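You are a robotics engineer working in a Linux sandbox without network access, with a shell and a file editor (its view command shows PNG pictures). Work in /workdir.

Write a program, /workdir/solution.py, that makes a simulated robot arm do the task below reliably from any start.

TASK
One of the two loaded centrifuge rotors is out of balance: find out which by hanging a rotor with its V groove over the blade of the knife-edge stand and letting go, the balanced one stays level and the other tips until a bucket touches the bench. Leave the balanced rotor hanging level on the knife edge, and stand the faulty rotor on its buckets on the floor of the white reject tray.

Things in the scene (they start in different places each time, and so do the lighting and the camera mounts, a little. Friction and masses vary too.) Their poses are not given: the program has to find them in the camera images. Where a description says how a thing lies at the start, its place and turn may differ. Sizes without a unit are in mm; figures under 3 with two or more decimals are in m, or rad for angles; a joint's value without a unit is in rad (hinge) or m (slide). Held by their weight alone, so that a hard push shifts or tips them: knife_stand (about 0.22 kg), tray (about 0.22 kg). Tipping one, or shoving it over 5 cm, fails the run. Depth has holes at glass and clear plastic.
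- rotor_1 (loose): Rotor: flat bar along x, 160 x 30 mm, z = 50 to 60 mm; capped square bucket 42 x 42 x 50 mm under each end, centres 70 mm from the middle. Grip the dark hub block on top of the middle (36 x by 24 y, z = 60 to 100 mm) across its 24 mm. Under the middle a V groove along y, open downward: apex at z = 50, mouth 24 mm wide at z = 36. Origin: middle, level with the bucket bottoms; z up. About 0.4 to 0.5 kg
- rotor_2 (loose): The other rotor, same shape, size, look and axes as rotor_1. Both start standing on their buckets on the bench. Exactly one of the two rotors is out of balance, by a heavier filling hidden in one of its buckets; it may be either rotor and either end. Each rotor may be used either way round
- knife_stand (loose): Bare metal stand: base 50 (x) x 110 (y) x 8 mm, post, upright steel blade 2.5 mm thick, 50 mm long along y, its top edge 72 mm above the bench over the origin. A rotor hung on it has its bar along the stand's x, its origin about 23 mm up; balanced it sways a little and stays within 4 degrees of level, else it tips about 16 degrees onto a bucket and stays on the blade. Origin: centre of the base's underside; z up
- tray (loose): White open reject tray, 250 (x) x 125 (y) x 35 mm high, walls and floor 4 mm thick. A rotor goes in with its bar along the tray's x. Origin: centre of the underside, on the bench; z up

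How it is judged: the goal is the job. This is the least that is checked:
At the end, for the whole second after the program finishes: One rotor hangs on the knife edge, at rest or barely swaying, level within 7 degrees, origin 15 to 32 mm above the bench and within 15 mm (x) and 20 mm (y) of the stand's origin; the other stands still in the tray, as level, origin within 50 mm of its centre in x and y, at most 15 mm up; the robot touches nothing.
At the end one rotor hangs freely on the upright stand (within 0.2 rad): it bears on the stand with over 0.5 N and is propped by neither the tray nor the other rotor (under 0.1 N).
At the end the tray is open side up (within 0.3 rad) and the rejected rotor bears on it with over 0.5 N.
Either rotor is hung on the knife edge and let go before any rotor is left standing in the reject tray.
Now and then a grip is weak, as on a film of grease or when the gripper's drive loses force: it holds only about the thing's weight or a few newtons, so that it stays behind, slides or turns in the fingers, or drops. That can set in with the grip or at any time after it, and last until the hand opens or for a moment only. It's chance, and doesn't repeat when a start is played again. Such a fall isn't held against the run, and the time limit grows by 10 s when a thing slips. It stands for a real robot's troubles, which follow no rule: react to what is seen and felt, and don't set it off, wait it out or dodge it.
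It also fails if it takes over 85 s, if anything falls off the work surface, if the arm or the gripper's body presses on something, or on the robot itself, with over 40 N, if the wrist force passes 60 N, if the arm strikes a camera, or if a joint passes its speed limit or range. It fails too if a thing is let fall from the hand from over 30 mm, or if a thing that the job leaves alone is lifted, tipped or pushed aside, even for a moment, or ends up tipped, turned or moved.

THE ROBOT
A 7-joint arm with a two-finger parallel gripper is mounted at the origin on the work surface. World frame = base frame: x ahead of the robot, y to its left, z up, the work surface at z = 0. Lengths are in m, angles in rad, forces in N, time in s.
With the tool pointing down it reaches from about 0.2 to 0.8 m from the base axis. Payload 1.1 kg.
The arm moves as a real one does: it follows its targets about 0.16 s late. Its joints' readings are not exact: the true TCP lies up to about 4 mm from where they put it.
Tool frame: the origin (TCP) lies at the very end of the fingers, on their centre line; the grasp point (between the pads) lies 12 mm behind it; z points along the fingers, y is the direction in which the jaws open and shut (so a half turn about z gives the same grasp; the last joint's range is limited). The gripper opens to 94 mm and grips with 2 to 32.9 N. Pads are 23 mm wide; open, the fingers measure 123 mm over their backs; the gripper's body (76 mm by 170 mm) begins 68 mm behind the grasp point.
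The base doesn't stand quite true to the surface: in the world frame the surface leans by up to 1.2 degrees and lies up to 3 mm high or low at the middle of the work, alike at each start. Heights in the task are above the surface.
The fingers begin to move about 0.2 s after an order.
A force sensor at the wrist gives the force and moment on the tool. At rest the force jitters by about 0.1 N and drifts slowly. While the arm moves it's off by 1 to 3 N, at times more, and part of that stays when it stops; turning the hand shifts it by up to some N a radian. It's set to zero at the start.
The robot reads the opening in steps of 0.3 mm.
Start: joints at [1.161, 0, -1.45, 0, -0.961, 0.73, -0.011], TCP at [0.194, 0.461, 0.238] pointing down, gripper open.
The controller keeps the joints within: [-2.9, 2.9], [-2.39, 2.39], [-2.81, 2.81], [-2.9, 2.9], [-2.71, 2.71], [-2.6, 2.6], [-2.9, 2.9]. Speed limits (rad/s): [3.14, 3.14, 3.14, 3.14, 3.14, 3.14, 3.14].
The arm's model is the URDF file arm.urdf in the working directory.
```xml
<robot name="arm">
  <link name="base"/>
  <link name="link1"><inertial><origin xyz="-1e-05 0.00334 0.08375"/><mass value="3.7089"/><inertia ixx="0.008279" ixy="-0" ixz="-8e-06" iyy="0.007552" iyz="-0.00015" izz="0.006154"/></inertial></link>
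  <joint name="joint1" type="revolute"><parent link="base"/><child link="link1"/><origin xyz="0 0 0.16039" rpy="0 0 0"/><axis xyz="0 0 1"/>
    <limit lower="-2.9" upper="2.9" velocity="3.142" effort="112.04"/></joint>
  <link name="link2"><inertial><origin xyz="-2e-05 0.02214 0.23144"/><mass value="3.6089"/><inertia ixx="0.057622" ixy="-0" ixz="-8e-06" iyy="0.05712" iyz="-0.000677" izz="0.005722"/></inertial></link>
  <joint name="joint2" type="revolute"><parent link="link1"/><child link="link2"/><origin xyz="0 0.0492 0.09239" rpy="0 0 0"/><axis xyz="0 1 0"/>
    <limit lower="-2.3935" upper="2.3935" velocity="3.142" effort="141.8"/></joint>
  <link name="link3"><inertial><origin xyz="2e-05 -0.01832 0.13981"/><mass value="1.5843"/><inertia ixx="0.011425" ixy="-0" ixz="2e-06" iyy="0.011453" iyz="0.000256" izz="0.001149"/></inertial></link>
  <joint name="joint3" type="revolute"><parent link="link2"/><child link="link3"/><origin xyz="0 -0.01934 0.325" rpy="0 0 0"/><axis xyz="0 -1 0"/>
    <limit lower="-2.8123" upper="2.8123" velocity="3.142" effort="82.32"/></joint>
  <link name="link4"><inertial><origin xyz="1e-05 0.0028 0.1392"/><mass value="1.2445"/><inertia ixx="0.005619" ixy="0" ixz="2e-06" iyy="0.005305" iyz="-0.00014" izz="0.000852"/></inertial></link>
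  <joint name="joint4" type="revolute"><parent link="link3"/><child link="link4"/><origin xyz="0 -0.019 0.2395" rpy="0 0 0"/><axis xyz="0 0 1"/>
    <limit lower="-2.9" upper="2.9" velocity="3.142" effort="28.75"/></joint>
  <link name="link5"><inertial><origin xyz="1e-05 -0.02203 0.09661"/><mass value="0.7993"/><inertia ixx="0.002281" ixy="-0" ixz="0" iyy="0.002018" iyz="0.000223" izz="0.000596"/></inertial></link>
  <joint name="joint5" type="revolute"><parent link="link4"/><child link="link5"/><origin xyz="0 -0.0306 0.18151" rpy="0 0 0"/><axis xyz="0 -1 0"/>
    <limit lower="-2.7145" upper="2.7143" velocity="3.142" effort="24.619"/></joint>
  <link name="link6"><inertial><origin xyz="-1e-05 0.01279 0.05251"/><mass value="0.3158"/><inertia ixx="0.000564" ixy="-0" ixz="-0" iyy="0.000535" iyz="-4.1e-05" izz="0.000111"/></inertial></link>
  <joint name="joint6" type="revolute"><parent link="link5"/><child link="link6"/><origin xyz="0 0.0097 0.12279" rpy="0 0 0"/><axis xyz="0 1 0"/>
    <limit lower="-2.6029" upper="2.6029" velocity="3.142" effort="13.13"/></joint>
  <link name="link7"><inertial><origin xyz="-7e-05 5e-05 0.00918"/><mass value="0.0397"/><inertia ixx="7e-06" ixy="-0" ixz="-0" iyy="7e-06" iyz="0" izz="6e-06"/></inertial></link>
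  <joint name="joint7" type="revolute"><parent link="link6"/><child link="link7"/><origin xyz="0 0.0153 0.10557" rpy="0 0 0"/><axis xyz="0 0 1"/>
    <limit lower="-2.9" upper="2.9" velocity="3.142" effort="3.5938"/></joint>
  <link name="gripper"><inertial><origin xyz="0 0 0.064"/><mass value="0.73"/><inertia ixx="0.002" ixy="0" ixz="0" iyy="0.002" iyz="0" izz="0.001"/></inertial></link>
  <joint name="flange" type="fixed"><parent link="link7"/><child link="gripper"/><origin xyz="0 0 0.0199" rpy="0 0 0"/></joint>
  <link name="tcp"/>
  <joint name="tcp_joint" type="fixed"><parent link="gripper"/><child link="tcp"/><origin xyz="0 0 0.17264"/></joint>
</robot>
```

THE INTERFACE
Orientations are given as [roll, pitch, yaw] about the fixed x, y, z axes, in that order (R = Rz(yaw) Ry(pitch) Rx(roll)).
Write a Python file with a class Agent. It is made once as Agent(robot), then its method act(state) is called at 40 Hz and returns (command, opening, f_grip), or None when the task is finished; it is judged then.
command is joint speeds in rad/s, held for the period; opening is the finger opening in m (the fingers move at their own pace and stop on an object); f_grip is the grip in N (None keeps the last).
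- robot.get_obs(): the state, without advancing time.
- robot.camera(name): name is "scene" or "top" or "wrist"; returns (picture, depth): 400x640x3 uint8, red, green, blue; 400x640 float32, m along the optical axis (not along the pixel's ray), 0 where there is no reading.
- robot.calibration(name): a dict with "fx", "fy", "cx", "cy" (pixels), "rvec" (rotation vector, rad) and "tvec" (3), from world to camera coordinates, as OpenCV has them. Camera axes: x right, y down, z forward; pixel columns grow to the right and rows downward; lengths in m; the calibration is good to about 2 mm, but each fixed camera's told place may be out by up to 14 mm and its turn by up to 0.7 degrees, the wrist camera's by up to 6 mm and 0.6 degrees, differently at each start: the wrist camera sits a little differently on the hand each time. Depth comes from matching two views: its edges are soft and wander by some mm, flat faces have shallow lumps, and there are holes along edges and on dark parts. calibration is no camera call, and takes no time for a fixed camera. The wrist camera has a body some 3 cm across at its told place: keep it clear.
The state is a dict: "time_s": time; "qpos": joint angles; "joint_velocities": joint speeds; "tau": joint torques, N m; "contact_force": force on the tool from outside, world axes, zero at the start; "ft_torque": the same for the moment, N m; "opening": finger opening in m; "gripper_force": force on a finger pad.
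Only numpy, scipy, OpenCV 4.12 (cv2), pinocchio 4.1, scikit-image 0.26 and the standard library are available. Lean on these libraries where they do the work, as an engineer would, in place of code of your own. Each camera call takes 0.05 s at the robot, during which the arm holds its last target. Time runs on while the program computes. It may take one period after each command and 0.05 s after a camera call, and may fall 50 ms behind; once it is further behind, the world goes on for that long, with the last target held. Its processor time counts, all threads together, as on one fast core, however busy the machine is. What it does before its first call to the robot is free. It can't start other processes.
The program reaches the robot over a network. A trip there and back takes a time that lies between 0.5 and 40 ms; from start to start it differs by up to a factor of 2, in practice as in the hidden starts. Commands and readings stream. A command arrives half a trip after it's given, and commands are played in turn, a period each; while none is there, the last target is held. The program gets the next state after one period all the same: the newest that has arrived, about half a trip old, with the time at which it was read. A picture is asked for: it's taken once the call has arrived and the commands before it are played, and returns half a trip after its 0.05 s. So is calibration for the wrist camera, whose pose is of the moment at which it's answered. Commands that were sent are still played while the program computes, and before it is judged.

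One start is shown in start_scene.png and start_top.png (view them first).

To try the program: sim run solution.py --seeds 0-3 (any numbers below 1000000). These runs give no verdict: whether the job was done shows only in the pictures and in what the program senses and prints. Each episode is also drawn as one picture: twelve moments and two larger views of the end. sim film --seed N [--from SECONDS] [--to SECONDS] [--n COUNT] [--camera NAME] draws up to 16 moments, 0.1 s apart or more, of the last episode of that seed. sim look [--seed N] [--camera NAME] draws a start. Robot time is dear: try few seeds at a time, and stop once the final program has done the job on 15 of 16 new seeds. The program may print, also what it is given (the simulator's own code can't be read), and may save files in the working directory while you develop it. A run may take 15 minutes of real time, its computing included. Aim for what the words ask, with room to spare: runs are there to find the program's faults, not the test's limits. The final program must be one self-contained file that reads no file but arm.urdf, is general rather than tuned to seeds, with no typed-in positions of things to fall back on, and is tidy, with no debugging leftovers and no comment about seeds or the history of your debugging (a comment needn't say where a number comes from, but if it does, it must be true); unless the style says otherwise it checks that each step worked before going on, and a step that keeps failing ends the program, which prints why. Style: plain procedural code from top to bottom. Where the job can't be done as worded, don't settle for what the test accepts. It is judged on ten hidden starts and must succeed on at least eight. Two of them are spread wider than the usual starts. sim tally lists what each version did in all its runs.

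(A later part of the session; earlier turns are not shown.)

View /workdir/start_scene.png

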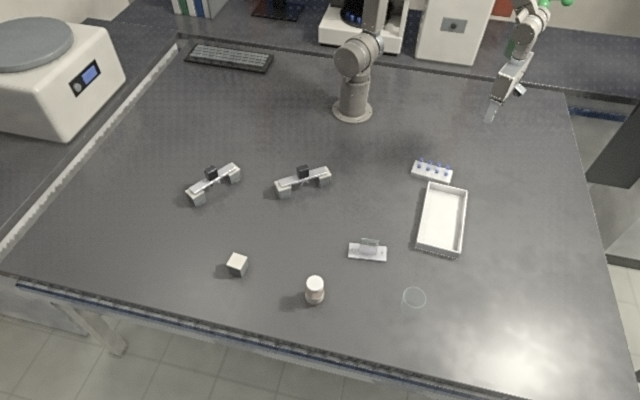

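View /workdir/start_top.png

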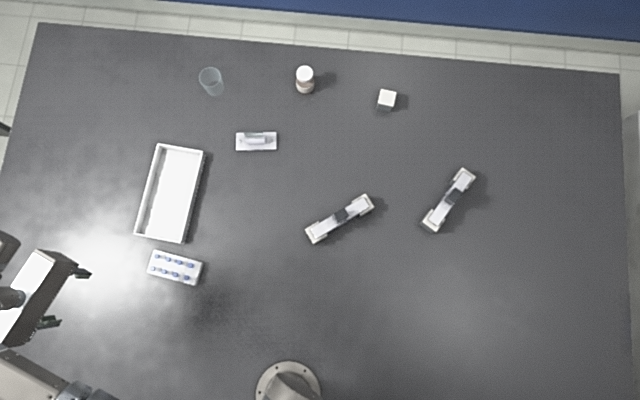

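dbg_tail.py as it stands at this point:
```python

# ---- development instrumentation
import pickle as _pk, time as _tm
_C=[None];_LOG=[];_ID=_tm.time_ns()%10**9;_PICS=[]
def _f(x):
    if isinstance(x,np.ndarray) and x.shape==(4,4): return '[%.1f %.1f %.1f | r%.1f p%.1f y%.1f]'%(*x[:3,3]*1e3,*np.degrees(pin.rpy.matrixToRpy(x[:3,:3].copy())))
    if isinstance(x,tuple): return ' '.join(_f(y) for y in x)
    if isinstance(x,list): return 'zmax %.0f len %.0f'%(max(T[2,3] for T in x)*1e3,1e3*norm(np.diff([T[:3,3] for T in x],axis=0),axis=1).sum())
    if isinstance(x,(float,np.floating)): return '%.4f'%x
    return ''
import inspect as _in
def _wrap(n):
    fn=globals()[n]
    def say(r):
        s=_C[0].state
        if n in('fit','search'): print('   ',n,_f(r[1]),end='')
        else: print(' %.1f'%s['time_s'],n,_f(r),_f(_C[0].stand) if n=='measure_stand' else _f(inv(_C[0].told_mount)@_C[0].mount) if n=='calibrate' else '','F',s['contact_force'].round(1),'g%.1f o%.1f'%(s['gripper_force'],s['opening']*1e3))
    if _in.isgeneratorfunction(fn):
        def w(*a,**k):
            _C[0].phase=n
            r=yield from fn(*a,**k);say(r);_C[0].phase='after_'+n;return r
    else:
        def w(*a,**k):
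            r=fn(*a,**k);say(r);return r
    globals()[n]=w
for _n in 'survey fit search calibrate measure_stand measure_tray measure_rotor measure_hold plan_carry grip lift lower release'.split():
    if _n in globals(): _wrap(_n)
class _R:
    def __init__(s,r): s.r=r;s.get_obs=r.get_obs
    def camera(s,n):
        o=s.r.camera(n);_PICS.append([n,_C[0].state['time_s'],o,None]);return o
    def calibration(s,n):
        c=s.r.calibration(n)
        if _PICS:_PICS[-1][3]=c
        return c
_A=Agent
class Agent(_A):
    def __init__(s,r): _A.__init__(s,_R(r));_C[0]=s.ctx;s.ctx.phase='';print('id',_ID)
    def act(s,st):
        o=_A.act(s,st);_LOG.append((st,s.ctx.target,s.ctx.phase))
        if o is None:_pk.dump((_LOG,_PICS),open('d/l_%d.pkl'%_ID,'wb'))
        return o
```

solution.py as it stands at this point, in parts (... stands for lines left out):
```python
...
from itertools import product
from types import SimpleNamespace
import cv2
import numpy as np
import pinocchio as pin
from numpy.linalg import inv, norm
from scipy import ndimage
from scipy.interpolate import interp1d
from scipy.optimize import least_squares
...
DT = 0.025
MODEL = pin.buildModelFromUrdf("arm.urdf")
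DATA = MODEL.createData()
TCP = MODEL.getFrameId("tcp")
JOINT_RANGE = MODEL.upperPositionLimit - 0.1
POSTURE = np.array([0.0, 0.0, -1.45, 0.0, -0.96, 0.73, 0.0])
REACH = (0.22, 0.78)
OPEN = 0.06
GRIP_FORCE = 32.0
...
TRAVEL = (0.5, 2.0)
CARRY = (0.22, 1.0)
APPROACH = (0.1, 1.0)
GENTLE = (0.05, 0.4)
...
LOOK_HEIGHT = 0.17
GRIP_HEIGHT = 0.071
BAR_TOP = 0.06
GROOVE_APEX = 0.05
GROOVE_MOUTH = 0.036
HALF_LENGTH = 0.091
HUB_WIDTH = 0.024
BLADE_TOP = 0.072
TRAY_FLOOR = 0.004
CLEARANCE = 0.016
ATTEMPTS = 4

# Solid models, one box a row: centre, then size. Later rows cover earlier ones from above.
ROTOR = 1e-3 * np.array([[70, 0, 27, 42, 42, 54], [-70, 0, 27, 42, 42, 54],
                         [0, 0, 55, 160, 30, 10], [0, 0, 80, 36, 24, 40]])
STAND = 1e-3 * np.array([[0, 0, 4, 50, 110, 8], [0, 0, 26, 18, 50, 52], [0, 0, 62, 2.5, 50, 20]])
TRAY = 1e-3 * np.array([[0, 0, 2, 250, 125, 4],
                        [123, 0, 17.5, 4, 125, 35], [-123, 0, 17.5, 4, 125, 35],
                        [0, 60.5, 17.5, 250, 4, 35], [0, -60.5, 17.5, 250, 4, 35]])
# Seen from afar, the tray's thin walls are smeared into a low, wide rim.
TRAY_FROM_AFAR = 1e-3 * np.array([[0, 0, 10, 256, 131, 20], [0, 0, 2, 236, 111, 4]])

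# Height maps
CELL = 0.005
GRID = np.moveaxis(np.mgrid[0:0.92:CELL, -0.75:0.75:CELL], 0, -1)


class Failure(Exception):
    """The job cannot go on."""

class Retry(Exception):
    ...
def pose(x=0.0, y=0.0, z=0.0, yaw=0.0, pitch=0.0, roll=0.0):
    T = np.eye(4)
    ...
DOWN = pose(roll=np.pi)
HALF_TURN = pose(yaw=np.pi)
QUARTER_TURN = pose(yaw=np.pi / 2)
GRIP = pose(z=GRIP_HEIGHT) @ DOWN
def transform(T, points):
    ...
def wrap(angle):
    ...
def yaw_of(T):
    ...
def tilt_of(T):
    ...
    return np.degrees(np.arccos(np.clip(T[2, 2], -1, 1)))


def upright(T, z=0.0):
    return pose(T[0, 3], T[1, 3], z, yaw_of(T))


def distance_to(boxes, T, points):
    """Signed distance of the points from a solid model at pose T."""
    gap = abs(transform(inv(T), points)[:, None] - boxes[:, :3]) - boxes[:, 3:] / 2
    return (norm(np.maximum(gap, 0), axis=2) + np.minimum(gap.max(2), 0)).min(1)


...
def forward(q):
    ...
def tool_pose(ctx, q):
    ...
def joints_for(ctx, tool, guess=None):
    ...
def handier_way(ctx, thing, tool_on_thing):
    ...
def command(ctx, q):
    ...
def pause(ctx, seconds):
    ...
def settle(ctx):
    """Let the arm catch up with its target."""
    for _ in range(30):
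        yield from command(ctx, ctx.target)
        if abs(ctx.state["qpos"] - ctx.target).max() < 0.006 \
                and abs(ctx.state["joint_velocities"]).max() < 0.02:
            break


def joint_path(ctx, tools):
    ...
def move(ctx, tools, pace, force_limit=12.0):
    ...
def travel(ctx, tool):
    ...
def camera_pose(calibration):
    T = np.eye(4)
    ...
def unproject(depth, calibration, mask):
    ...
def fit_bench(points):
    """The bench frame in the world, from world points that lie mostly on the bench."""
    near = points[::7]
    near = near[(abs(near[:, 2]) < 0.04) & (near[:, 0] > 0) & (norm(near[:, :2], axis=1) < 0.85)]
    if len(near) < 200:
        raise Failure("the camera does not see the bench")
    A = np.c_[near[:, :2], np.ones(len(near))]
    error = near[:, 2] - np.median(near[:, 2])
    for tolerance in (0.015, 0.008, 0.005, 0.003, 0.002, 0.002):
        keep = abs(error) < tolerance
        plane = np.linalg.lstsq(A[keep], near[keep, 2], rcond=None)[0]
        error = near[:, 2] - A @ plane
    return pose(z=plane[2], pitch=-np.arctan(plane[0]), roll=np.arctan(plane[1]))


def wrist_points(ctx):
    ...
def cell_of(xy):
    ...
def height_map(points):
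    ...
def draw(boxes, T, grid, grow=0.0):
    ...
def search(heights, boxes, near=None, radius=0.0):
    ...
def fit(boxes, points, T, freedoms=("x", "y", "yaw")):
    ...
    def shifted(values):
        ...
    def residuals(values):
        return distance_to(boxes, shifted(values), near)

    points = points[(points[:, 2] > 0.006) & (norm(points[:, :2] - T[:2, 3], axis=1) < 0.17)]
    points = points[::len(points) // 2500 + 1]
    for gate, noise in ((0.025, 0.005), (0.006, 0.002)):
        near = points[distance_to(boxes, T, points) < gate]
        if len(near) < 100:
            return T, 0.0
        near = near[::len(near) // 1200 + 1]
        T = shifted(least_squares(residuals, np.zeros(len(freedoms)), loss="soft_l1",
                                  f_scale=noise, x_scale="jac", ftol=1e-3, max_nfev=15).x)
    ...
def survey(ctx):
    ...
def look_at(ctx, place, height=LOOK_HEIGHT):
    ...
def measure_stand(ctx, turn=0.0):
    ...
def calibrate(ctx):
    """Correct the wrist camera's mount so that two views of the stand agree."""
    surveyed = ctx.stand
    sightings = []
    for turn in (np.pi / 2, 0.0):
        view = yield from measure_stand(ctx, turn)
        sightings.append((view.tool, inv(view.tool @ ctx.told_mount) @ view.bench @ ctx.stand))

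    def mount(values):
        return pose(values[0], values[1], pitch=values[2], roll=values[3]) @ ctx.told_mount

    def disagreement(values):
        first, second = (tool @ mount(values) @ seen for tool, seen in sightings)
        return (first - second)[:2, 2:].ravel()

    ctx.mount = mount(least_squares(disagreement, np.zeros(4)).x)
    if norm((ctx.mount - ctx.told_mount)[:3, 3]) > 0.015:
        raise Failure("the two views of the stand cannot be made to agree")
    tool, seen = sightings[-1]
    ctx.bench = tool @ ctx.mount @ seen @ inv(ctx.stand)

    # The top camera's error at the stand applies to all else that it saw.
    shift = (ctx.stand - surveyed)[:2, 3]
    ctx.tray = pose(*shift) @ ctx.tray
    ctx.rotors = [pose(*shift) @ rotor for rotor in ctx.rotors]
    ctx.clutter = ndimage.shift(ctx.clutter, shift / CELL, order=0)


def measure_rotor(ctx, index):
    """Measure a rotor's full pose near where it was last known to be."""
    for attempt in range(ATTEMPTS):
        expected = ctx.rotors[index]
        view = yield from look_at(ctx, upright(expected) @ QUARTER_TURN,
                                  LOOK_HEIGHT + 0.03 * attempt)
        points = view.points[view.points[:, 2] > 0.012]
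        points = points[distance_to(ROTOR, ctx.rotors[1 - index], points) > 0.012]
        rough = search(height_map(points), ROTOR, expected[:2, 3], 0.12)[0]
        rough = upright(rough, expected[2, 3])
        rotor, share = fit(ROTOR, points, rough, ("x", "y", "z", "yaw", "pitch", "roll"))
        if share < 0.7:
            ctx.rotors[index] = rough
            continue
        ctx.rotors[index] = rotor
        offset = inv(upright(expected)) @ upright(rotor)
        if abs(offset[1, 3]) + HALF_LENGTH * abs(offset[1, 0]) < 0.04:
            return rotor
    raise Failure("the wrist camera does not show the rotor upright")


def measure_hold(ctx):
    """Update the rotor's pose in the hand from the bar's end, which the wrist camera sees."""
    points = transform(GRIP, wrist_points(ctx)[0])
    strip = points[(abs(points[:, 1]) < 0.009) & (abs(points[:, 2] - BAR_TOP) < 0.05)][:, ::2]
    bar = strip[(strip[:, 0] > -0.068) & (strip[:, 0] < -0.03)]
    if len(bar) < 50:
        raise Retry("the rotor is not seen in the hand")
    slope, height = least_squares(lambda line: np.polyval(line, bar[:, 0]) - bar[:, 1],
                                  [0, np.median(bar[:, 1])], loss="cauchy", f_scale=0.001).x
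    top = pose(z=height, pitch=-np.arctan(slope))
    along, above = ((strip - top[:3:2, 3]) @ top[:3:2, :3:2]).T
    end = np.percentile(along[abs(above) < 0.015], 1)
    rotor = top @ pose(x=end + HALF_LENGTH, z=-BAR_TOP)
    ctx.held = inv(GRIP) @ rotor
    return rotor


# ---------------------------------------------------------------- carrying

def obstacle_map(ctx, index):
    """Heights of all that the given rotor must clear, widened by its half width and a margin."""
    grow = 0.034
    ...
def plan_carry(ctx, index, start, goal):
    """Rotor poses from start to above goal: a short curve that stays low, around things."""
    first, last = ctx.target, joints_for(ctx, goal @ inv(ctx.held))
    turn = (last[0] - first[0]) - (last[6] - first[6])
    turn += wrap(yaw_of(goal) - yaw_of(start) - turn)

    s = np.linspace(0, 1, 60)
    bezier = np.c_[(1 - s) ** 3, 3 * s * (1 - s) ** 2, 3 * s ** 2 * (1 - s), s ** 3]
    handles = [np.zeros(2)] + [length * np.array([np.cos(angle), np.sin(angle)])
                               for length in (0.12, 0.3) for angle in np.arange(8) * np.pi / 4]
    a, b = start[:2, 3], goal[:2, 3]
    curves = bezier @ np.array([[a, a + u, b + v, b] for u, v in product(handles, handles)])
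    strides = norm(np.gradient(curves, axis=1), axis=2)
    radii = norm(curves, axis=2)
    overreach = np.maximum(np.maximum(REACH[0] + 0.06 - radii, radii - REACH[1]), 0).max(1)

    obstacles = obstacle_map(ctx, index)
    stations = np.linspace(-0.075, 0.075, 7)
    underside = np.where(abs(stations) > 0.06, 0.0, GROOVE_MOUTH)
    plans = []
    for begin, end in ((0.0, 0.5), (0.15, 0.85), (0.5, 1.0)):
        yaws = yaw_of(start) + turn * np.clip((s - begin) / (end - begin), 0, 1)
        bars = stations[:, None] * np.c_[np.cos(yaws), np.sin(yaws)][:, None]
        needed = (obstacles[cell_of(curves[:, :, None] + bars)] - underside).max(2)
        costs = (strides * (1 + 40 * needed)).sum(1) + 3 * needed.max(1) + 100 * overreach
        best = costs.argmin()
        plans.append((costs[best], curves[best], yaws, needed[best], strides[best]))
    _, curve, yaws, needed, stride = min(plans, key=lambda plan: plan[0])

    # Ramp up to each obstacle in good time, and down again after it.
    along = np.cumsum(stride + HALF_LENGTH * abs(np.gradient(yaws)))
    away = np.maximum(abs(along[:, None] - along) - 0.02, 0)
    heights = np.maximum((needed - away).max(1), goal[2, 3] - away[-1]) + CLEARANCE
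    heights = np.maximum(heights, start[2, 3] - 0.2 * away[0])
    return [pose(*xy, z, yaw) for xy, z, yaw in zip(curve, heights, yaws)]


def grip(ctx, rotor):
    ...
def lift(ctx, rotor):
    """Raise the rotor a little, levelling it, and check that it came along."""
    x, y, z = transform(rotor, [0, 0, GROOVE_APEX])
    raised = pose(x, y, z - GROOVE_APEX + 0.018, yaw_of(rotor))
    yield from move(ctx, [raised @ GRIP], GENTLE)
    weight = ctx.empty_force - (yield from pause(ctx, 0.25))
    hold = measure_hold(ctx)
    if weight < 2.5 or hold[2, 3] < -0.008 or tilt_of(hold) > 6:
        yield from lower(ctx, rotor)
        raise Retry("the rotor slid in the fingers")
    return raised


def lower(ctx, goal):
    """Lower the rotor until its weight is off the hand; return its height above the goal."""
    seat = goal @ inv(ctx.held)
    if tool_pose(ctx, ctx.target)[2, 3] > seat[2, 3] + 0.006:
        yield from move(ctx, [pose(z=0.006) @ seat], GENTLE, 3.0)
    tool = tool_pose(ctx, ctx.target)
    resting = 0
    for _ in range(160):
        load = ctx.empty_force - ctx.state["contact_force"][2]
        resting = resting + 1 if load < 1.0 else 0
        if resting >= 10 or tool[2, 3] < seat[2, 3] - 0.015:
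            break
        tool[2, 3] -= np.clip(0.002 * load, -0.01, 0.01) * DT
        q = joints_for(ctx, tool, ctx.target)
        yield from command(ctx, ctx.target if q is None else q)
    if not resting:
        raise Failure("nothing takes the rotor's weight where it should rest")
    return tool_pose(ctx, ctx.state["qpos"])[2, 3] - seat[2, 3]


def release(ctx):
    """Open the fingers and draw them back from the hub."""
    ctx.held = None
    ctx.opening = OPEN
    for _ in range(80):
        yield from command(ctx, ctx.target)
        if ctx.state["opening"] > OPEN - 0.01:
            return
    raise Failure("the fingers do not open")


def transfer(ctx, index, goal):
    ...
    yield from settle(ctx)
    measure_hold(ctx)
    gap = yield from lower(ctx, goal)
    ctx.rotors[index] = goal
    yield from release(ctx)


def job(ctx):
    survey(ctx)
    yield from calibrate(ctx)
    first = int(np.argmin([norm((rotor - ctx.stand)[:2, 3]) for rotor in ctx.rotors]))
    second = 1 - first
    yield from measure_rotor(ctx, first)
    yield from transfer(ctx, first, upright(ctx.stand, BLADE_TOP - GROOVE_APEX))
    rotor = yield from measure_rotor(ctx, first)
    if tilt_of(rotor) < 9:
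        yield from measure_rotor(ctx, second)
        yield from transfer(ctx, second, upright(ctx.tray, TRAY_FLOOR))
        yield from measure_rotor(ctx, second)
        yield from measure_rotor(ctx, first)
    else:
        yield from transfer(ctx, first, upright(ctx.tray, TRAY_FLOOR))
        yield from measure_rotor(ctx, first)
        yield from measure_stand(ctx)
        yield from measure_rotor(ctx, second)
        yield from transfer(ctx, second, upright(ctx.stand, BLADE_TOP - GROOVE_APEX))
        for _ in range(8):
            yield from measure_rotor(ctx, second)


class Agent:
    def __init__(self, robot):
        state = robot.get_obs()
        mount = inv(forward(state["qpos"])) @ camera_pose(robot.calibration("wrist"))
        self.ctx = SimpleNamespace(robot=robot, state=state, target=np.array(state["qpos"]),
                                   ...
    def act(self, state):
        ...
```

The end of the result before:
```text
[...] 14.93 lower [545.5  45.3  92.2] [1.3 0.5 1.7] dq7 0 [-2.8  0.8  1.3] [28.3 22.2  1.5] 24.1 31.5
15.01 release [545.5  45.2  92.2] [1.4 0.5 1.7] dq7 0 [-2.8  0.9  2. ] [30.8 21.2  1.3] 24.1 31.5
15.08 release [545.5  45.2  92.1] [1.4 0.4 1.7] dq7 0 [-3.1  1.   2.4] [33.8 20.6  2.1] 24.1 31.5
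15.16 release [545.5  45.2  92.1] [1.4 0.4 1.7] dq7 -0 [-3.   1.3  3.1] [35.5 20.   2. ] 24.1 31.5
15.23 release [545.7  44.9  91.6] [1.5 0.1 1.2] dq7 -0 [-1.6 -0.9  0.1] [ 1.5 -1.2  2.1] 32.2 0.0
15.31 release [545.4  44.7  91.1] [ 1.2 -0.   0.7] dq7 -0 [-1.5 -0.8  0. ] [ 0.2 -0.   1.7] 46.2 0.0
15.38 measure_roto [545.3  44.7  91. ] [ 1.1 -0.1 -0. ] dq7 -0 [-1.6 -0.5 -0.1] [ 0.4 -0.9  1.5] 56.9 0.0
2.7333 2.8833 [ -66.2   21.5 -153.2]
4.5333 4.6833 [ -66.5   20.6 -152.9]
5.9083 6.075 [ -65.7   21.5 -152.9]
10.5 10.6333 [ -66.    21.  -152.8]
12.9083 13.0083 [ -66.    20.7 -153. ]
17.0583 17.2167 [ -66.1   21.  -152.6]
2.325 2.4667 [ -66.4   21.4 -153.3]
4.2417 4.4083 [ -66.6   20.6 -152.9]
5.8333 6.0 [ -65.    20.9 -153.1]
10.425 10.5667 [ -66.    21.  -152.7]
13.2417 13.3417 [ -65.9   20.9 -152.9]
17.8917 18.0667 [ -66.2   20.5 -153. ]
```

```bash
cd /workdir; cat > ed.py <<'E'
import re
s=open('solution.py').read()
def rep(a,b):
    global s
    assert s.count(a)==1,(s.count(a),a)
    s=s.replace(a,b)
def fn(name,body):
    global s
    m=re.search(r'^def %s\(.*?(?=^\n\n\S)'%name,s,re.S|re.M);assert m,name
    s=s[:m.start()]+body.strip('\n')+'\n'+s[m.end():]
def save(): open('solution.py','w').write(s)
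E
cat > e1.py <<'E'
from ed import *
rep('''    ctx.bench = tool @ ctx.mount @ seen @ inv(ctx.stand)
''','''    stand = tool @ ctx.mount @ seen
    normal = stand[:3, 2] / stand[2, 2]
    ctx.bench = plane_frame(-normal[0], -normal[1], normal @ stand[:3, 3])
    ctx.stand = upright(inv(ctx.bench) @ stand)
''')
rep('''    return pose(z=plane[2], pitch=-np.arctan(plane[0]), roll=np.arctan(plane[1]))
''','''    return plane_frame(*plane)
''')
rep('''def distance_to(''','''def plane_frame(slope_x, slope_y, height):
    return pose(z=height, pitch=-np.arctan(slope_x), roll=np.arctan(slope_y))


def distance_to(''')
rep('.max() < 0.02:','.max() < 0.012:')
rep('''ROTOR = 1e-3 * np.array([[70, 0, 27, 42, 42, 54], [-70, 0, 27, 42, 42, 54],''','''ROTOR = 1e-3 * np.array([[70, 0, 26, 42, 42, 52], [-70, 0, 26, 42, 42, 52],''')
rep('''
# Height maps''','''# The rotor cut off at a height that all of it exceeds, whether it stands, hangs or has tipped.
OUTLINE_HEIGHT = 0.04
ROTOR_OUTLINE = ROTOR * [1, 1, 0, 1, 1, 0] + [0, 0, OUTLINE_HEIGHT / 2, 0, 0, OUTLINE_HEIGHT]

# Height maps''')
rep('ftol=1e-3, max_nfev=15','ftol=1e-4, max_nfev=20')
fn('measure_rotor','''
def measure_rotor(ctx, index):
    """Measure a rotor near where it was last known to be, and the stand or tray under it."""
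    for attempt in range(ATTEMPTS):
        expected = ctx.rotors[index]
        view = yield from look_at(ctx, upright(expected) @ QUARTER_TURN,
                                  LOOK_HEIGHT + 0.03 * attempt)
        points = view.points[view.points[:, 2] > 0.012]
        points = points[points[:, 2] > ctx.clutter[cell_of(points[:, :2])]]
        for boxes, T, margin in ((ROTOR, ctx.rotors[1 - index], 0.012),
                                 (STAND, ctx.stand, 0.004), (TRAY, ctx.tray, 0.004)):
            points = points[distance_to(boxes, T, points) > margin]
        outline = np.minimum(height_map(points), OUTLINE_HEIGHT)
        rough = upright(search(outline, ROTOR_OUTLINE, expected[:2, 3], 0.12)[0], expected[2, 3])
        rotor, share = fit(ROTOR, points, rough, ("x", "y", "z", "yaw", "pitch", "roll"))
        ctx.rotors[index] = rotor if share > 0.7 else rough
        offset = inv(upright(expected)) @ upright(rotor)
        in_full_view = abs(offset[1, 3]) + HALF_LENGTH * abs(offset[1, 0]) < 0.04
        if share > 0.7 and in_full_view:
            update_supports(ctx, view.points, rotor)
            return rotor
    raise Failure("the wrist camera does not show the rotor upright")


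def update_supports(ctx, points, rotor):
    """Refit the stand or the tray if it shows beside the rotor, as it may have been nudged."""
    points = points[points[:, 2] > 0.006]
    points = points[distance_to(ROTOR, rotor, points) > 0.012]
    if norm((ctx.stand - rotor)[:2, 3]) < 0.05:
        stand, share = fit(STAND, points, ctx.stand)
        if share > 0.6:
            ctx.stand = stand
    if norm((ctx.tray - rotor)[:2, 3]) < 0.1:
        tray, share = fit(TRAY, points[points[:, 2] > 0.012], ctx.tray)
        if share > 0.6:
            ctx.tray = tray
''')
rep('for length in (0.12, 0.3) for angle in np.arange(8) * np.pi / 4]','for length in (0.12, 0.26, 0.42)\n                               for angle in np.arange(8) * np.pi / 4]')
rep('(1 + 40 * needed)','(1 + 120 * needed)')
rep('''    """Rotor poses from start to above goal: a short curve that stays low, around things."""''','''    """Rotor poses from start to above goal along a short, low curve that goes around things.

    Also returns, for each pose, whether there is only bare bench beneath it.
    """''')
rep('for xy, z, yaw in zip(curve, heights, yaws)]','for xy, z, yaw in zip(curve, heights, yaws)], needed < 0.001')
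rep('''    ctx.held = inv(GRIP) @ rotor
    return rotor
''','''    ctx.held = inv(GRIP) @ rotor


def has_slid(ctx):
    """Look whether the rotor has slid or turned in the fingers."""
    measure_hold(ctx)
    shift = GRIP @ ctx.held
    return shift[2, 3] < -0.007 or tilt_of(shift) > 5
''')
rep('''    hold = measure_hold(ctx)
    if weight < 2.5 or hold[2, 3] < -0.008 or tilt_of(hold) > 6:
        yield from lower(ctx, rotor)
        raise Retry("the rotor slid in the fingers")
    return raised
''','''    if has_slid(ctx) or weight < 2.5:
        yield from lower(ctx, rotor)
        raise Retry("the rotor did not rise with the hand")
    return raised


def carry(ctx, route, bare):
    """Follow the route, with a look at the grip while the rotor can still be put down."""
    halt = np.flatnonzero(bare)[-1] if bare.any() else 0
    for leg in (route[:halt + 1], route[halt:]):
        if not (yield from move(ctx, [T @ inv(ctx.held) for T in leg], CARRY)):
            raise Failure("the rotor ran into something")
        yield from settle(ctx)
        if has_slid(ctx) and bare[halt] and leg[-1] is route[halt]:
            yield from lower(ctx, upright(route[halt]))
            raise Retry("the rotor slid in the fingers")
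''')
rep('''    """Lower the rotor until its weight is off the hand; return its height above the goal."""
    seat = goal @ inv(ctx.held)
    if tool_pose(ctx, ctx.target)[2, 3] > seat[2, 3] + 0.006:
        yield from move(ctx, [pose(z=0.006) @ seat], GENTLE, 3.0)
''','''    """Lower the rotor to the goal, by feel at the end, until its weight is off the hand."""
    seat = goal @ inv(ctx.held)
    height = (tool_pose(ctx, ctx.target) - seat)[2, 3]
    if height > 0.005:
        yield from move(ctx, [pose(z=height) @ seat, pose(z=0.005) @ seat], GENTLE, 3.0)
''')
rep('''    return tool_pose(ctx, ctx.state["qpos"])[2, 3] - seat[2, 3]
''','')
rep('resting >= 10','resting >= 5')
rep('"""Open the fingers and draw them back from the hub."""','"""Open the fingers."""')
fn('transfer','''
def on_blade(ctx):
    """A hung rotor's pose, and how far from there its groove may be in x, y and z."""
    return upright(ctx.stand, BLADE_TOP - GROOVE_APEX), (0.004, 0.01, 0.004)


def in_tray(ctx):
    """A rejected rotor's pose, and how far from there its groove may be in x, y and z."""
    return upright(ctx.tray, TRAY_FLOOR), (0.03, 0.03, 0.005)


def transfer(ctx, index, destination):
    """Move a measured rotor to a destination, let go, and return its pose as seen there."""
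    for _ in range(ATTEMPTS):
        try:
            rotor = yield from grip(ctx, ctx.rotors[index])
            raised = yield from lift(ctx, rotor)
            goal = handier_way(ctx, destination(ctx)[0], GRIP)
            yield from carry(ctx, *plan_carry(ctx, index, raised, goal))
            yield from lower(ctx, goal)
        except Retry as mishap:
            print(f"At {ctx.state['time_s']:.1f} s {mishap}.")
            left_at = tool_pose(ctx, ctx.state["qpos"]) @ inv(GRIP)
            ctx.rotors[index] = upright(left_at, 0.01)
        else:
            ctx.rotors[index] = goal
        yield from release(ctx)
        rotor = yield from measure_rotor(ctx, index)
        goal, tolerance = destination(ctx)
        apex = [0, 0, GROOVE_APEX]
        if (abs(transform(inv(goal) @ rotor, apex) - apex) < tolerance).all():
            return rotor
        print("The rotor is not in its place; picking it up again.")
    raise Failure(f"the rotor is still not in its place after {ATTEMPTS} attempts")


# ---------------------------------------------------------------- the job

def hangs_level(ctx, index):
    """Hang a measured rotor on the knife edge, let go, and see whether it stays level."""
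    tilt = tilt_of((yield from transfer(ctx, index, on_blade)))
    print(f"The rotor on the knife edge leans by {tilt:.1f} degrees.")
    return tilt < TIPPED


def reject(ctx, index):
    """Stand a measured rotor in the tray."""
    if tilt_of((yield from transfer(ctx, index, in_tray))) > LEVEL:
        raise Failure("the rejected rotor does not stand level in the tray")
''')
rep('ATTEMPTS = 4\n','ATTEMPTS = 4\n\n# Tilts in degrees\nLEVEL = 5.0\nTIPPED = 10.0\n')
fn('job','''
def job(ctx):
    survey(ctx)
    yield from calibrate(ctx)
    first, second = np.argsort([norm((rotor - ctx.stand)[:2, 3]) for rotor in ctx.rotors])

    yield from measure_rotor(ctx, first)
    if (yield from hangs_level(ctx, first)):
        balanced = first
        yield from measure_rotor(ctx, second)
        yield from reject(ctx, second)
    else:
        balanced = second
        yield from reject(ctx, first)
        yield from measure_stand(ctx)
        yield from measure_rotor(ctx, second)
        if not (yield from hangs_level(ctx, second)):
            raise Failure("both rotors tip on the knife edge")

    for _ in range(5):
        yield from measure_rotor(ctx, balanced)
    print("Done: the balanced rotor hangs level and the faulty one stands in the tray.")
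''')
save()
E
python3 e1.py; sed -i "s/if n=='measure_stand' else/if n in('measure_stand','update_supports') else _f(GRIP@_C[0].held) if n=='measure_hold' else/; s/measure_tray/update_supports/" dbg_tail.py;  cat solution.py dbg_tail.py > dbg.py; sim run dbg.py --seeds 1-4
```

```text
seed 1: ran (19.54 s, 1.48 s of it while the program computed)
  peaks (forces smoothed over 0.04 s; joint_speed as a share of its limit): {'wrist_N': 6.03, 'joint_speed': 0.63}
  printed:
    id 782672308
        search 0.0540    search 0.1039    search 0.2287    search 0.0921    fit 0.7319 0.0 survey   F [0. 0. 0.] g0.0 o93.9
        search 0.0458    fit 0.9621 2.4 measure_stand  [440.1 299.6 0.0 | r0.0 p-0.0 y11.1] F [ 1.4  3.4 -0.2] g0.0 o59.9
        search 0.0454    fit 0.9651 4.5 measure_stand  [438.9 309.7 0.0 | r0.0 p-0.0 y11.5] F [-4.1 -0.7 -0.3] g0.0 o59.9
     4.5 calibrate  [4.9 -2.8 -0.9 | r0.1 p0.1 y0.0] F [-4.1 -0.7 -0.3] g0.0 o59.9
        search 0.4613    fit 0.9541 6.2 update_supports  [443.7 305.2 0.0 | r0.0 p-0.0 y11.5] F [-6.8  4.8  0.1] g0.0 o59.9
     6.2 measure_rotor [586.0 -78.9 -0.1 | r0.0 p-0.0 y15.2]  F [-6.8  4.8  0.1] g0.0 o59.9
     9.8 grip [586.0 -78.9 -0.1 | r-0.0 p0.0 y-164.8]  F [-3.2 -0.2  0.5] g31.7 o23.8
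     10.8 measure_hold  [-13.9 0.0 -3.2 | r0.0 p8.7 y0.0] F [-3.5 -0.8 -5.3] g32.0 o23.8
     12.7 lower   F [-4.6  0.4  4.3] g32.0 o23.8
    At 12.7 s the rotor did not rise with the hand.
     13.1 release   F [-2.9 -0.1  0.3] g0.0 o51.0
        search 0.4491    fit 0.6950    search 0.4464    fit 0.6914    search 0.4256    fit 0.6877    search 0.4361    fit 0.6857Stopped: the wrist camera does not show the rotor upright.
seed 2: ran (61.66 s, 2.33 s of it while the program computed)
  peaks (forces smoothed over 0.04 s; joint_speed as a share of its limit): {'wrist_N': 20.26, 'joint_speed': 0.64}
  printed:
    id 759077183
        search 0.0997    search 0.1381    search 0.2790    search 0.0671    fit 0.7219 0.0 survey   F [0. 0. 0.] g0.0 o93.9
        search 0.0435    fit 0.9531 3.0 measure_stand  [536.6 39.8 0.0 | r0.0 p-0.0 y171.1] F [-0.1  0.   0. ] g0.0 o59.9
        search 0.0258    fit 0.9607 4.8 measure_stand  [530.8 45.4 0.0 | r0.0 p-0.0 y169.8] F [-1.2 -0.7 -0. ] g0.0 o59.9
     4.8 calibrate  [0.4 -5.7 -1.5 | r0.0 p-0.3 y-0.1] F [-1.2 -0.7 -0. ] g0.0 o59.9
        search 0.4373    fit 0.9538 6.3 update_supports  [536.8 45.8 0.0 | r0.0 p-0.0 y169.8] F [-2.5  0.2 -0. ] g0.0 o59.9
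     6.3 measure_rotor [415.9 -246.5 0.2 | r-0.1 p0.0 y21.8]  F [-2.5  0.2 -0. ] g0.0 o59.9
     10.0 grip [415.9 -246.5 0.2 | r0.1 p-0.0 y-158.2]  F [-1.  -0.6  1.1] g31.4 o24.1
     11.1 measure_hold  [-0.7 0.0 1.3 | r0.0 p-0.1 y0.0] F [-1.1 -1.3 -4.9] g31.4 o24.1
     11.1 lift [415.9 -246.4 18.2 | r0.0 p0.0 y-158.2]  F [-1.1 -1.3 -4.9] g31.4 o24.1
     11.1 plan_carry zmax 52 len 334   F [-1.1 -1.3 -4.9] g31.4 o24.1
     13.2 measure_hold  [-0.7 -0.0 0.9 | r0.0 p-0.0 y0.0] F [-1.8 -1.3 -4.9] g32.0 o23.8
     14.2 measure_hold  [-1.0 0.0 0.7 | r0.0 p0.2 y0.0] F [-1.7 -1.  -4.5] g32.0 o23.8
     16.0 lower   F [-3.6 -1.1  1.7] g32.0 o23.8
     16.4 release   F [-1.8 -1.1  0.1] g0.0 o51.0
        search 0.4554    fit 0.7222    fit 0.9261 18.2 update_supports  [540.0 45.8 0.0 | r0.0 p-0.0 y169.4] F [0.5 0.7 0.4] g0.0 o59.9
     18.2 measure_rotor [547.7 47.0 33.3 | r-2.8 p16.0 y169.5]  F [0.5 0.7 0.4] g0.0 o59.9
    The rotor is not in its place; picking it up again.
     22.1 grip [547.7 47.0 33.3 | r-2.8 p16.0 y169.5]  F [-1.8  0.4  0.2] g31.6 o24.1
     22.8 measure_hold  [0.2 -0.0 -9.0 | r0.0 p-0.5 y0.0] F [-7.8 -1.6 16.6] g31.8 o24.1
     22.9 lower   F [-7.4 -1.6 16.5] g31.8 o24.1
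    At 22.9 s the rotor did not rise with the hand.
     23.3 release   F [-1.8 -0.8  0.1] g0.0 o51.3
        search 0.4486    fit 0.8075    fit 0.9274 25.3 update_supports  [541.7 46.0 0.0 | r0.0 p-0.0 y169.4] F [ 0.4  0.2 -0.2] g0.0 o59.9
     25.3 measure_rotor [548.6 45.6 27.4 | r0.9 p-12.2 y-10.0]  F [ 0.4  0.2 -0.2] g0.0 o59.9
    The rotor is not in its place; picking it up again.
     29.0 grip [548.6 45.6 27.4 | r-0.9 p12.2 y170.0]  F [-2.9  0.2  1.7] g31.6 o23.8
     29.8 measure_hold  [-2.5 0.0 -3.5 | r-0.0 p3.4 y0.0] F [-8.1 -1.4 17.6] g31.7 o23.8
     29.9 lower   F [-8.1 -1.5 17.2] g31.7 o23.8
    At 29.9 s the rotor did not rise with the hand.
     30.3 release   F [-1.9 -0.8  0.1] g0.0 o51.0
        search 0.4585    fit 0.9597    fit 0.9254 32.2 update_supports  [542.1 45.6 0.0 | r0.0 p-0.0 y170.4] F [-0.   0.1 -0.1] g0.0 o59.9
     32.2 measure_rotor [553.8 45.6 24.9 | r-0.2 p15.7 y169.7]  F [-0.   0.1 -0.1] g0.0 o59.9
    The rotor on the knife edge leans by 15.8 degrees.
     36.0 grip [553.8 45.6 24.9 | r-0.2 p15.7 y169.7]  F [-2.5  0.1  1.6] g31.7 o23.8
     36.8 measure_hold  [1.8 0.0 0.0 | r-0.0 p-0.2 y0.0] F [-7.6 -1.6 17.1] g31.7 o23.8
     36.9 lower   F [-7.7 -1.5 17.3] g31.7 o23.8
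    At 36.9 s the rotor did not rise with the hand.
     37.3 release   F [-1.6 -0.5  0. ] g0.0 o51.0
        search 0.4457    fit 0.8032    fit 0.9287 39.2 update_supports  [540.4 43.5 0.0 | r0.0 p-0.0 y170.4] F [-3.1  0.8 -0. ] g0.0 o59.9
     39.2 measure_rotor [548.7 44.1 27.6 | r-0.9 p12.2 y169.8]  F [-3.1  0.8 -0. ] g0.0 o59.9
    The rotor is not in its place; picking it up again.
     43.0 grip [548.7 44.1 27.6 | r-0.9 p12.2 y169.8]  F [-3.1 -1.8  2.8] g31.9 o23.8
     43.7 measure_hold  [-3.3 -0.0 -4.1 | r0.0 p3.2 y0.0] F [-8.3 -1.1 18.7] g31.9 o23.8
     43.8 lower   F [-8.4 -1.1 19.2] g31.9 o23.8
    At 43.8 s the rotor did not rise with the hand.
     44.2 release   F [-1.7 -1.2 -0.2] g0.0 o51.0
        search 0.4605    fit 0.8071    fit 0.9223 46.1 update_supports  [544.3 45.9 0.0 | r0.0 p-0.0 y167.8] F [0.2 0.1 0.2] g0.0 o59.9
     46.1 measure_rotor [552.1 45.7 27.6 | r0.5 p12.2 y168.9]  F [0.2 0.1 0.2] g0.0 o59.9
    The rotor is not in its place; picking it up again.
     50.0 grip [552.1 45.7 27.6 | r0.5 p12.2 y168.9]  F [-2.4  0.3  2. ] g31.6 o23.8
     50.7 measure_hold  [-1.6 0.0 -3.8 | r-0.0 p3.3 y0.0] F [-7.7 -0.2 18. ] g31.7 o23.8
     50.9 lower   F [-7.9 -0.5 18.5] g31.7 o23.8
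    At 50.9 s the rotor did not rise with the hand.
     51.2 release   F [-1.7 -0.6 -0. ] g0.0 o51.0
        search 0.4541    fit 0.8083    fit 0.9269 53.1 update_supports  [542.1 41.4 0.0 | r0.0 p-0.0 y167.2] F [-2.6  0.6  0.1] g0.0 o59.9
     53.1 measure_rotor [549.8 44.1 27.3 | r-0.5 p12.4 y169.4]  F [-2.6  0.6  0.1] g0.0 o59.9
    The rotor is not in its place; picking it up again.
     56.8 grip [549.8 44.1 27.3 | r-0.5 p12.4 y169.4]  F [-2.6 -0.9  1.9] g31.9 o23.8
     57.6 measure_hold  [-4.5 0.0 -3.8 | r0.0 p3.0 y0.0] F [-8.5 -0.7 18.7] g31.9 o23.8
     57.7 lower   F [-8.7 -0.5 19.1] g31.9 o23.8
    At 57.7 s the rotor did not rise with the hand.
     58.1 release   F [-2.  -0.4  0. ] g0.0 o51.0
        search 0.4526    fit 0.9624    fit 0.9209 60.0 update_supports  [546.3 44.3 0.0 | r0.0 p-0.0 y168.2] F [-0.1  0.6 -0.2] g0.0 o59.9
     60.0 measure_rotor [558.3 44.6 25.2 | r0.3 p-15.8 y-10.8]  F [-0.1  0.6 -0.2] g0.0 o59.9
    The rotor is not in its place; picking it up again.
    Stopped: the rotor is still not in its place after 4 attempts.
seed 3: stopped at 69.34 s: the program stopped with an error, or used up its computing time (69.34 s, 4.05 s of it while the program computed)
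  peaks (forces smoothed over 0.04 s; joint_speed as a share of its limit): {'wrist_N': 5.5, 'joint_speed': 0.63}
  printed:
    Traceback (most recent call last):
      File "/workdir/dbg.py", line 759, in act
        if o is None:_pk.dump((_LOG,_PICS),open('d/l_%d.pkl'%_ID,'wb'))
                     ~~~~~~~~^^^^^^^^^^^^^^^^^^^^^^^^^^^^^^^^^^^^^^^^^^
    OSError: [Errno 27] File too large
    id 759076903
        search 0.0545    search 0.1182    search 0.1512    search 0.0545    fit 0.8275 0.0 survey   F [0. 0. 0.] g0.0 o93.9
        search 0.0447    fit 0.9521 2.3 measure_stand  [411.6 355.2 0.0 | r0.0 p-0.0 y2.1] F [-0.7  0.2 -0.5] g0.0 o59.9
        search 0.0416    fit 0.9444 4.3 measure_stand  [411.3 354.6 0.0 | r0.0 p-0.0 y2.2] F [ 0.4 -1.4 -0.2] g0.0 o59.9
     4.3 calibrate  [-1.6 1.2 0.1 | r0.2 p0.2 y0.0] F [ 0.4 -1.4 -0.2] g0.0 o59.9
        search 0.4310    fit 0.9559 6.6 update_supports  [411.2 355.1 0.0 | r0.0 p-0.0 y2.2] F [ 0.2 -1.1 -0.1] g0.0 o59.9
     6.6 measure_rotor [402.0 -257.6 -0.1 | r0.2 p0.1 y90.6]  F [ 0.2 -1.1 -0.1] g0.0 o59.9
     10.3 grip [402.0 -257.6 -0.1 | r0.2 p0.1 y90.6]  F [-1.9 -1.9  0.1] g31.9 o23.8
     11.4 measure_hold  [1.5 0.0 2.3 | r0.0 p0.2 y0.0] F [-1.3 -2.1 -4.4] g31.9 o23.8
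     11.4 lift [402.2 -257.5 17.9 | r0.0 p-0.0 y90.6]  F [-1.3 -2.1 -4.4] g31.9 o23.8
     11.4 plan_carry zmax 80 len 741   F [-1.3 -2.1 -4.4] g31.9 o23.8
     14.8 measure_hold  [1.1 0.0 2.3 | r0.0 p0.1 y0.0] F [-1.4 -2.  -4.3] g31.9 o23.8
     17.0 measure_hold  [1.4 -0.0 2.2 | r-0.0 p0.2 y0.0] F [ 0.5 -1.2 -4.1] g31.9 o23.8
     19.6 lower   F [-0.9 -2.2  0.4] g31.9 o23.8
     19.9 release   F [ 0.4 -1.2  0.1] g0.0 o51.0
        search 0.4381    fit 0.6260    search 0.4537    fit 0.6070    search 0.4521    fit 0.8190    search 0.4525    fit 0.9202    fit 0.9080 25.9 update_supports  [413.0 357.4 0.0 | r0.0 p-0.0 y1.8] F [-0.4  0.1 -0.6] g0.0 o59.9
     25.9 measure_rotor [413.6 357.2 22.8 | r0.7 p0.9 y2.0]  F [-0.4  0.1 -0.6] g0.0 o59.9
    The rotor on the knife edge leans by 1.1 degrees.
        search 0.4348    fit 0.9610 28.6 update_supports  [413.0 357.4 0.0 | r0.0 p-0.0 y1.8] F [ 0.2 -1.5 -0.5] g0.0 o59.9
     28.6 measure_rotor [546.8 -409.5 -0.2 | r0.5 p-0.0 y77.2]  F [ 0.2 -1.5 -0.5] g0.0 o59.9
     32.3 grip [546.8 -409.5 -0.2 | r0.5 p-0.0 y77.2]  F [-2.2 -1.8 -1.1] g32.0 o23.8
     33.4 measure_hold  [1.7 0.0 2.7 | r0.0 p0.1 y0.0] F [-1.3 -2.1 -5. ] g32.0 o23.8
     33.4 lift [547.2 -409.6 17.8 | r0.0 p-0.0 y77.2]  F [-1.3 -2.1 -5. ] g32.0 o23.8
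     33.4 plan_carry zmax 51 len 505   F [-1.3 -2.1 -5. ] g32.0 o23.8
     36.3 measure_hold  [1.6 0.0 2.5 | r0.0 p0.4 y0.0] F [-0.  -1.4 -5.1] g32.0 o23.8
     37.6 measure_hold  [1.7 0.0 2.5 | r0.0 p0.4 y0.0] F [ 0.5 -1.6 -5.3] g32.0 o23.8
     39.4 lower   F [-0.7 -2.1 -0.7] g32.0 o23.8
     39.7 release   F [ 0.  -1.7  0.1] g0.0 o51.0
        search 0.3780    fit 0.6806    search 0.4468    fit 0.9414    search 0.4114    fit 0.9329    fit 0.9145 44.0 update_supports  [413.0 357.4 0.0 | r0.0 p-0.0 y1.8] F [-0.   0.3 -0.2] g0.0 o59.9
     44.0 measure_rotor [546.5 52.4 3.7 | r-0.1 p0.0 y172.6]  F [-0.   0.3 -0.2] g0.0 o59.9
        search 0.4367    fit 0.6112    search 0.4693    fit 0.6396    search 0.4602    fit 0.8354    search 0.4517    fit 0.9312    fit 0.9162 49.8 update_supports  [412.9 355.4 0.0 | r0.0 p-0.0 y3.8] F [-0.5  0.1 -0.3] g0.0 o59.9
     49.8 measure_rotor [414.4 356.7 22.9 | r-0.1 p0.4 y2.2]  F [-0.5  0.1 -0.3] g0.0 o59.9
        search 0.4386    fit 0.6183    search 0.4664    fit 0.8437    search 0.4542    fit 0.9358    fit 0.9051 54.3 update_supports  [412.7 355.1 0.0 | r0.0 p-0.0 y3.9] F [-0.2 -0.   0.3] g0.0 o59.9
     54.3 measure_rotor [414.3 356.8 22.8 | r0.0 p0.5 y2.2]  F [-0.2 -0.   0.3] g0.0 o59.9
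        search 0.4401    fit 0.6138    search 0.4718    fit 0.6313    search 0.4598    fit 0.8271    search 0.4528    fit 0.9175    fit 0.9087 59.6 update_supports  [413.2 355.8 0.0 | r0.0 p-0.0 y0.5] F [-0.5  0.2 -0. ] g0.0 o59.9
     59.6 measure_rotor [414.4 357.2 22.9 | r0.5 p0.5 y2.3]  F [-0.5  0.2 -0. ] g0.0 o59.9
        search 0.4405    fit 0.6091    search 0.4649    fit 0.6022    search 0.4628    fit 0.8224    search 0.4505    fit 0.9336    fit 0.9064 64.9 update_supports  [412.2 355.9 0.0 | r0.0 p-0.0 y4.3] F [-0.9  0.2 -0.1] g0.0 o59.9
     64.9 measure_rotor [413.5 357.2 22.8 | r0.7 p0.4 y2.3]  F [-0.9  0.2 -0.1] g0.0 o59.9
        search 0.4554    fit 0.6356    search 0.4696    fit 0.8242    search 0.4586    fit 0.9325    fit 0.9162 69.3 update_supports  [413.0 356.1 0.0 | r0.0 p-0.0 y3.9] F [-0.2  0.1 -0.2] g0.0 o59.9
     69.3 measure_rotor [414.3 356.5 22.8 | r-0.2 p0.5 y2.0]  F [-0.2  0.1 -0.2] g0.0 o59.9
    Done: the balanced rotor hangs level and the faulty one stands in the tray.
seed 4: ran (59.5 s, 2.67 s of it while the program computed)
  peaks (forces smoothed over 0.04 s; joint_speed as a share of its limit): {'wrist_N': 13.36, 'joint_speed': 0.64}
  printed:
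    id 759076203
        search 0.0831    search 0.0941    search 0.1971    search 0.0760    fit 0.6940 0.0 survey   F [0. 0. 0.] g0.0 o93.9
        search 0.0434    fit 0.9566 2.9 measure_stand  [568.5 143.8 0.0 | r0.0 p-0.0 y172.2] F [ 0.5 -0.4  0.1] g0.0 o59.9
        search 0.0256    fit 0.9564 4.8 measure_stand  [569.8 145.6 0.0 | r0.0 p-0.0 y171.0] F [0.8 3.7 0.2] g0.0 o59.9
     4.8 calibrate  [1.2 0.8 -0.0 | r0.2 p0.0 y0.0] F [0.8 3.7 0.2] g0.0 o59.9
        search 0.4526    fit 0.9547 6.2 update_supports  [570.1 144.0 0.0 | r0.0 p-0.0 y171.0] F [ 2.4  4.9 -0.2] g0.0 o59.9
     6.2 measure_rotor [483.6 -96.9 -0.4 | r-0.2 p-0.0 y42.6]  F [ 2.4  4.9 -0.2] g0.0 o59.9
     9.9 grip [483.6 -96.9 -0.4 | r0.2 p0.0 y-137.4]  F [-0.   2.   1.3] g31.7 o23.8
     11.0 measure_hold  [-0.6 0.0 -1.3 | r0.0 p-0.9 y0.0] F [-0.2  1.4 -4.2] g32.0 o23.8
     11.0 lift [483.4 -96.7 17.6 | r0.0 p0.0 y-137.4]  F [-0.2  1.4 -4.2] g32.0 o23.8
     11.0 plan_carry zmax 52 len 278   F [-0.2  1.4 -4.2] g32.0 o23.8
     13.2 measure_hold  [-0.6 0.0 -1.3 | r0.0 p-0.9 y0.0] F [ 0.3  4.1 -4. ] g32.0 o23.8
     14.3 measure_hold  [-0.7 -0.0 -1.4 | r0.0 p-0.9 y0.0] F [ 0.4  3.6 -4.6] g32.0 o23.8
     16.3 lower   F [-1.3  3.4  0.7] g32.0 o23.8
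     16.6 release   F [ 0.6  3.7 -0.1] g0.0 o51.0
        search 0.4659    fit 0.7819    fit 0.9155 18.5 update_supports  [572.4 145.0 0.0 | r0.0 p-0.0 y171.9] F [ 0.7 -0.7 -0.1] g0.0 o59.9
     18.5 measure_rotor [563.5 147.2 26.7 | r-0.2 p-12.5 y171.3]  F [ 0.7 -0.7 -0.1] g0.0 o59.9
    The rotor on the knife edge leans by 12.5 degrees.
     22.2 grip [563.5 147.2 26.7 | r-0.2 p-12.5 y171.3]  F [1.  4.  2.5] g31.7 o23.8
     23.0 measure_hold  [6.2 -0.0 -5.0 | r0.0 p-3.5 y0.0] F [ 3.1  1.9 10.9] g31.7 o23.8
     23.1 lower   F [ 3.2  1.7 10.6] g31.7 o23.8
    At 23.1 s the rotor did not rise with the hand.
     23.5 release   F [1.  3.7 0.7] g0.0 o51.0
        search 0.4566    fit 0.9606    fit 0.9275 25.4 update_supports  [572.0 145.5 0.0 | r0.0 p-0.0 y171.3] F [ 0.6 -0.5 -0.3] g0.0 o59.9
     25.4 measure_rotor [560.0 149.6 24.4 | r-0.0 p-15.8 y171.5]  F [ 0.6 -0.5 -0.3] g0.0 o59.9
    The rotor is not in its place; picking it up again.
     29.1 grip [560.0 149.6 24.4 | r-0.0 p-15.8 y171.5]  F [1.3 4.3 1. ] g31.8 o23.8
     30.5 measure_hold  [3.2 0.0 -2.3 | r0.0 p-0.2 y0.0] F [ 0.7  4.1 -4.7] g31.8 o23.8
     30.5 lift [573.4 147.5 40.6 | r0.0 p-0.0 y171.5]  F [ 0.7  4.1 -4.7] g31.8 o23.8
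     30.5 plan_carry zmax 52 len 218   F [ 0.7  4.1 -4.7] g31.8 o23.8
     31.4 measure_hold  [3.6 0.0 -2.3 | r-0.0 p-0.3 y0.0] F [ 0.2  3.7 -4.3] g31.8 o23.8
     33.0 measure_hold  [3.7 -0.0 -2.3 | r0.0 p-0.3 y0.0] F [ 0.5  3.5 -4.3] g31.8 o23.8
     35.2 lower   F [-0.6  2.7  1.6] g31.8 o23.8
     35.6 release   F [ 0.2  3.9 -0.3] g0.0 o51.0
        search 0.4137    fit 0.7161    fit 0.9100 37.5 update_supports  [572.0 145.5 0.0 | r0.0 p-0.0 y171.3] F [ 0.8 -0.4 -0.2] g0.0 o59.9
     37.5 measure_rotor [469.9 316.9 3.8 | r1.6 p0.1 y-6.5]  F [ 0.8 -0.4 -0.2] g0.0 o59.9
        search 0.0511    fit 0.9584 39.2 measure_stand  [571.8 143.0 0.0 | r0.0 p-0.0 y172.3] F [ 0.6  4.1 -0.1] g0.0 o59.9
        search 0.4628    fit 0.9591 40.8 update_supports  [571.8 143.0 0.0 | r0.0 p-0.0 y172.3] F [2.2 4.7 0.1] g0.0 o59.9
     40.8 measure_rotor [559.5 -255.2 -0.3 | r-0.5 p0.0 y44.5]  F [2.2 4.7 0.1] g0.0 o59.9
     44.3 grip [559.5 -255.2 -0.3 | r0.5 p-0.0 y-135.5]  F [-0.6  2.   0.9] g31.5 o24.1
     45.4 measure_hold  [-1.1 -0.0 0.6 | r0.0 p-0.3 y0.0] F [-0.2  1.  -4.3] g31.6 o24.1
     45.4 lift [559.2 -254.9 17.7 | r0.0 p0.0 y-135.5]  F [-0.2  1.  -4.3] g31.6 o24.1
     45.4 plan_carry zmax 52 len 416   F [-0.2  1.  -4.3] g31.6 o24.1
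     48.1 measure_hold  [-1.3 -0.0 0.6 | r0.0 p-0.2 y0.0] F [ 0.5  3.9 -4.7] g31.6 o24.1
     49.1 measure_hold  [-1.1 0.0 0.6 | r-0.0 p-0.2 y0.0] F [ 0.6  3.6 -4.4] g31.5 o24.1
     51.0 lower   F [-0.7  3.5  1.6] g31.5 o24.1
     51.4 release   F [0.7 4.  0.4] g0.0 o51.0
        search 0.4661    fit 0.9524    fit 0.9207 53.3 update_supports  [575.6 147.1 0.0 | r0.0 p-0.0 y172.6] F [ 0.6 -0.3 -0. ] g0.0 o59.9
     53.3 measure_rotor [573.5 145.1 22.8 | r-0.1 p-0.4 y173.0]  F [ 0.6 -0.3 -0. ] g0.0 o59.9
    The rotor on the knife edge leans by 0.4 degrees.
        search 0.4590    fit 0.9510    fit 0.9220 54.3 update_supports  [575.3 147.6 0.0 | r0.0 p-0.0 y172.2] F [ 1.1 -0.4  0. ] g0.0 o59.9
     54.3 measure_rotor [574.2 145.7 22.8 | r-0.2 p-0.1 y173.4]  F [ 1.1 -0.4  0. ] g0.0 o59.9
        search 0.4626    fit 0.9524    fit 0.9207 54.9 update_supports  [575.7 146.2 0.0 | r0.0 p-0.0 y173.5] F [ 0.5 -0.6  0.1] g0.0 o59.9
     54.9 measure_rotor [573.0 146.1 22.7 | r-0.7 p-0.4 y172.9]  F [ 0.5 -0.6  0.1] g0.0 o59.9
        search 0.4593    fit 0.9538    fit 0.9240 56.1 update_supports  [575.9 148.7 0.0 | r0.0 p-0.0 y173.6] F [ 1.1 -0.7 -0.1] g0.0 o59.9
     56.1 measure_rotor [574.9 145.2 22.7 | r0.1 p0.2 y173.0]  F [ 1.1 -0.7 -0.1] g0.0 o59.9
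        search 0.4590    fit 0.9566    fit 0.9136 57.2 update_supports  [574.9 146.9 0.0 | r0.0 p-0.0 y174.7] F [ 0.9 -0.6  0.2] g0.0 o59.9
     57.2 measure_rotor [575.1 145.2 22.7 | r0.0 p0.2 y172.8]  F [ 0.9 -0.6  0.2] g0.0 o59.9
        search 0.4644    fit 0.9454    fit 0.9081 57.9 update_supports  [575.9 146.8 0.0 | r0.0 p-0.0 y172.9] F [ 1.  -0.4  0.1] g0.0 o59.9
     57.9 measure_rotor [573.6 145.4 22.7 | r-0.1 p0.4 y173.1]  F [ 1.  -0.4  0.1] g0.0 o59.9
    Done: the balanced rotor hangs level and the faulty one stands in the tray.
seed 1 drawn, picture: /workdir/pics/film_22_1.png
seed 2 drawn, picture: /workdir/pics/film_22_2.png
seed 3 drawn, picture: /workdir/pics/film_22_3.png
seed 4 drawn, picture: /workdir/pics/film_22_4.png
4 run
```

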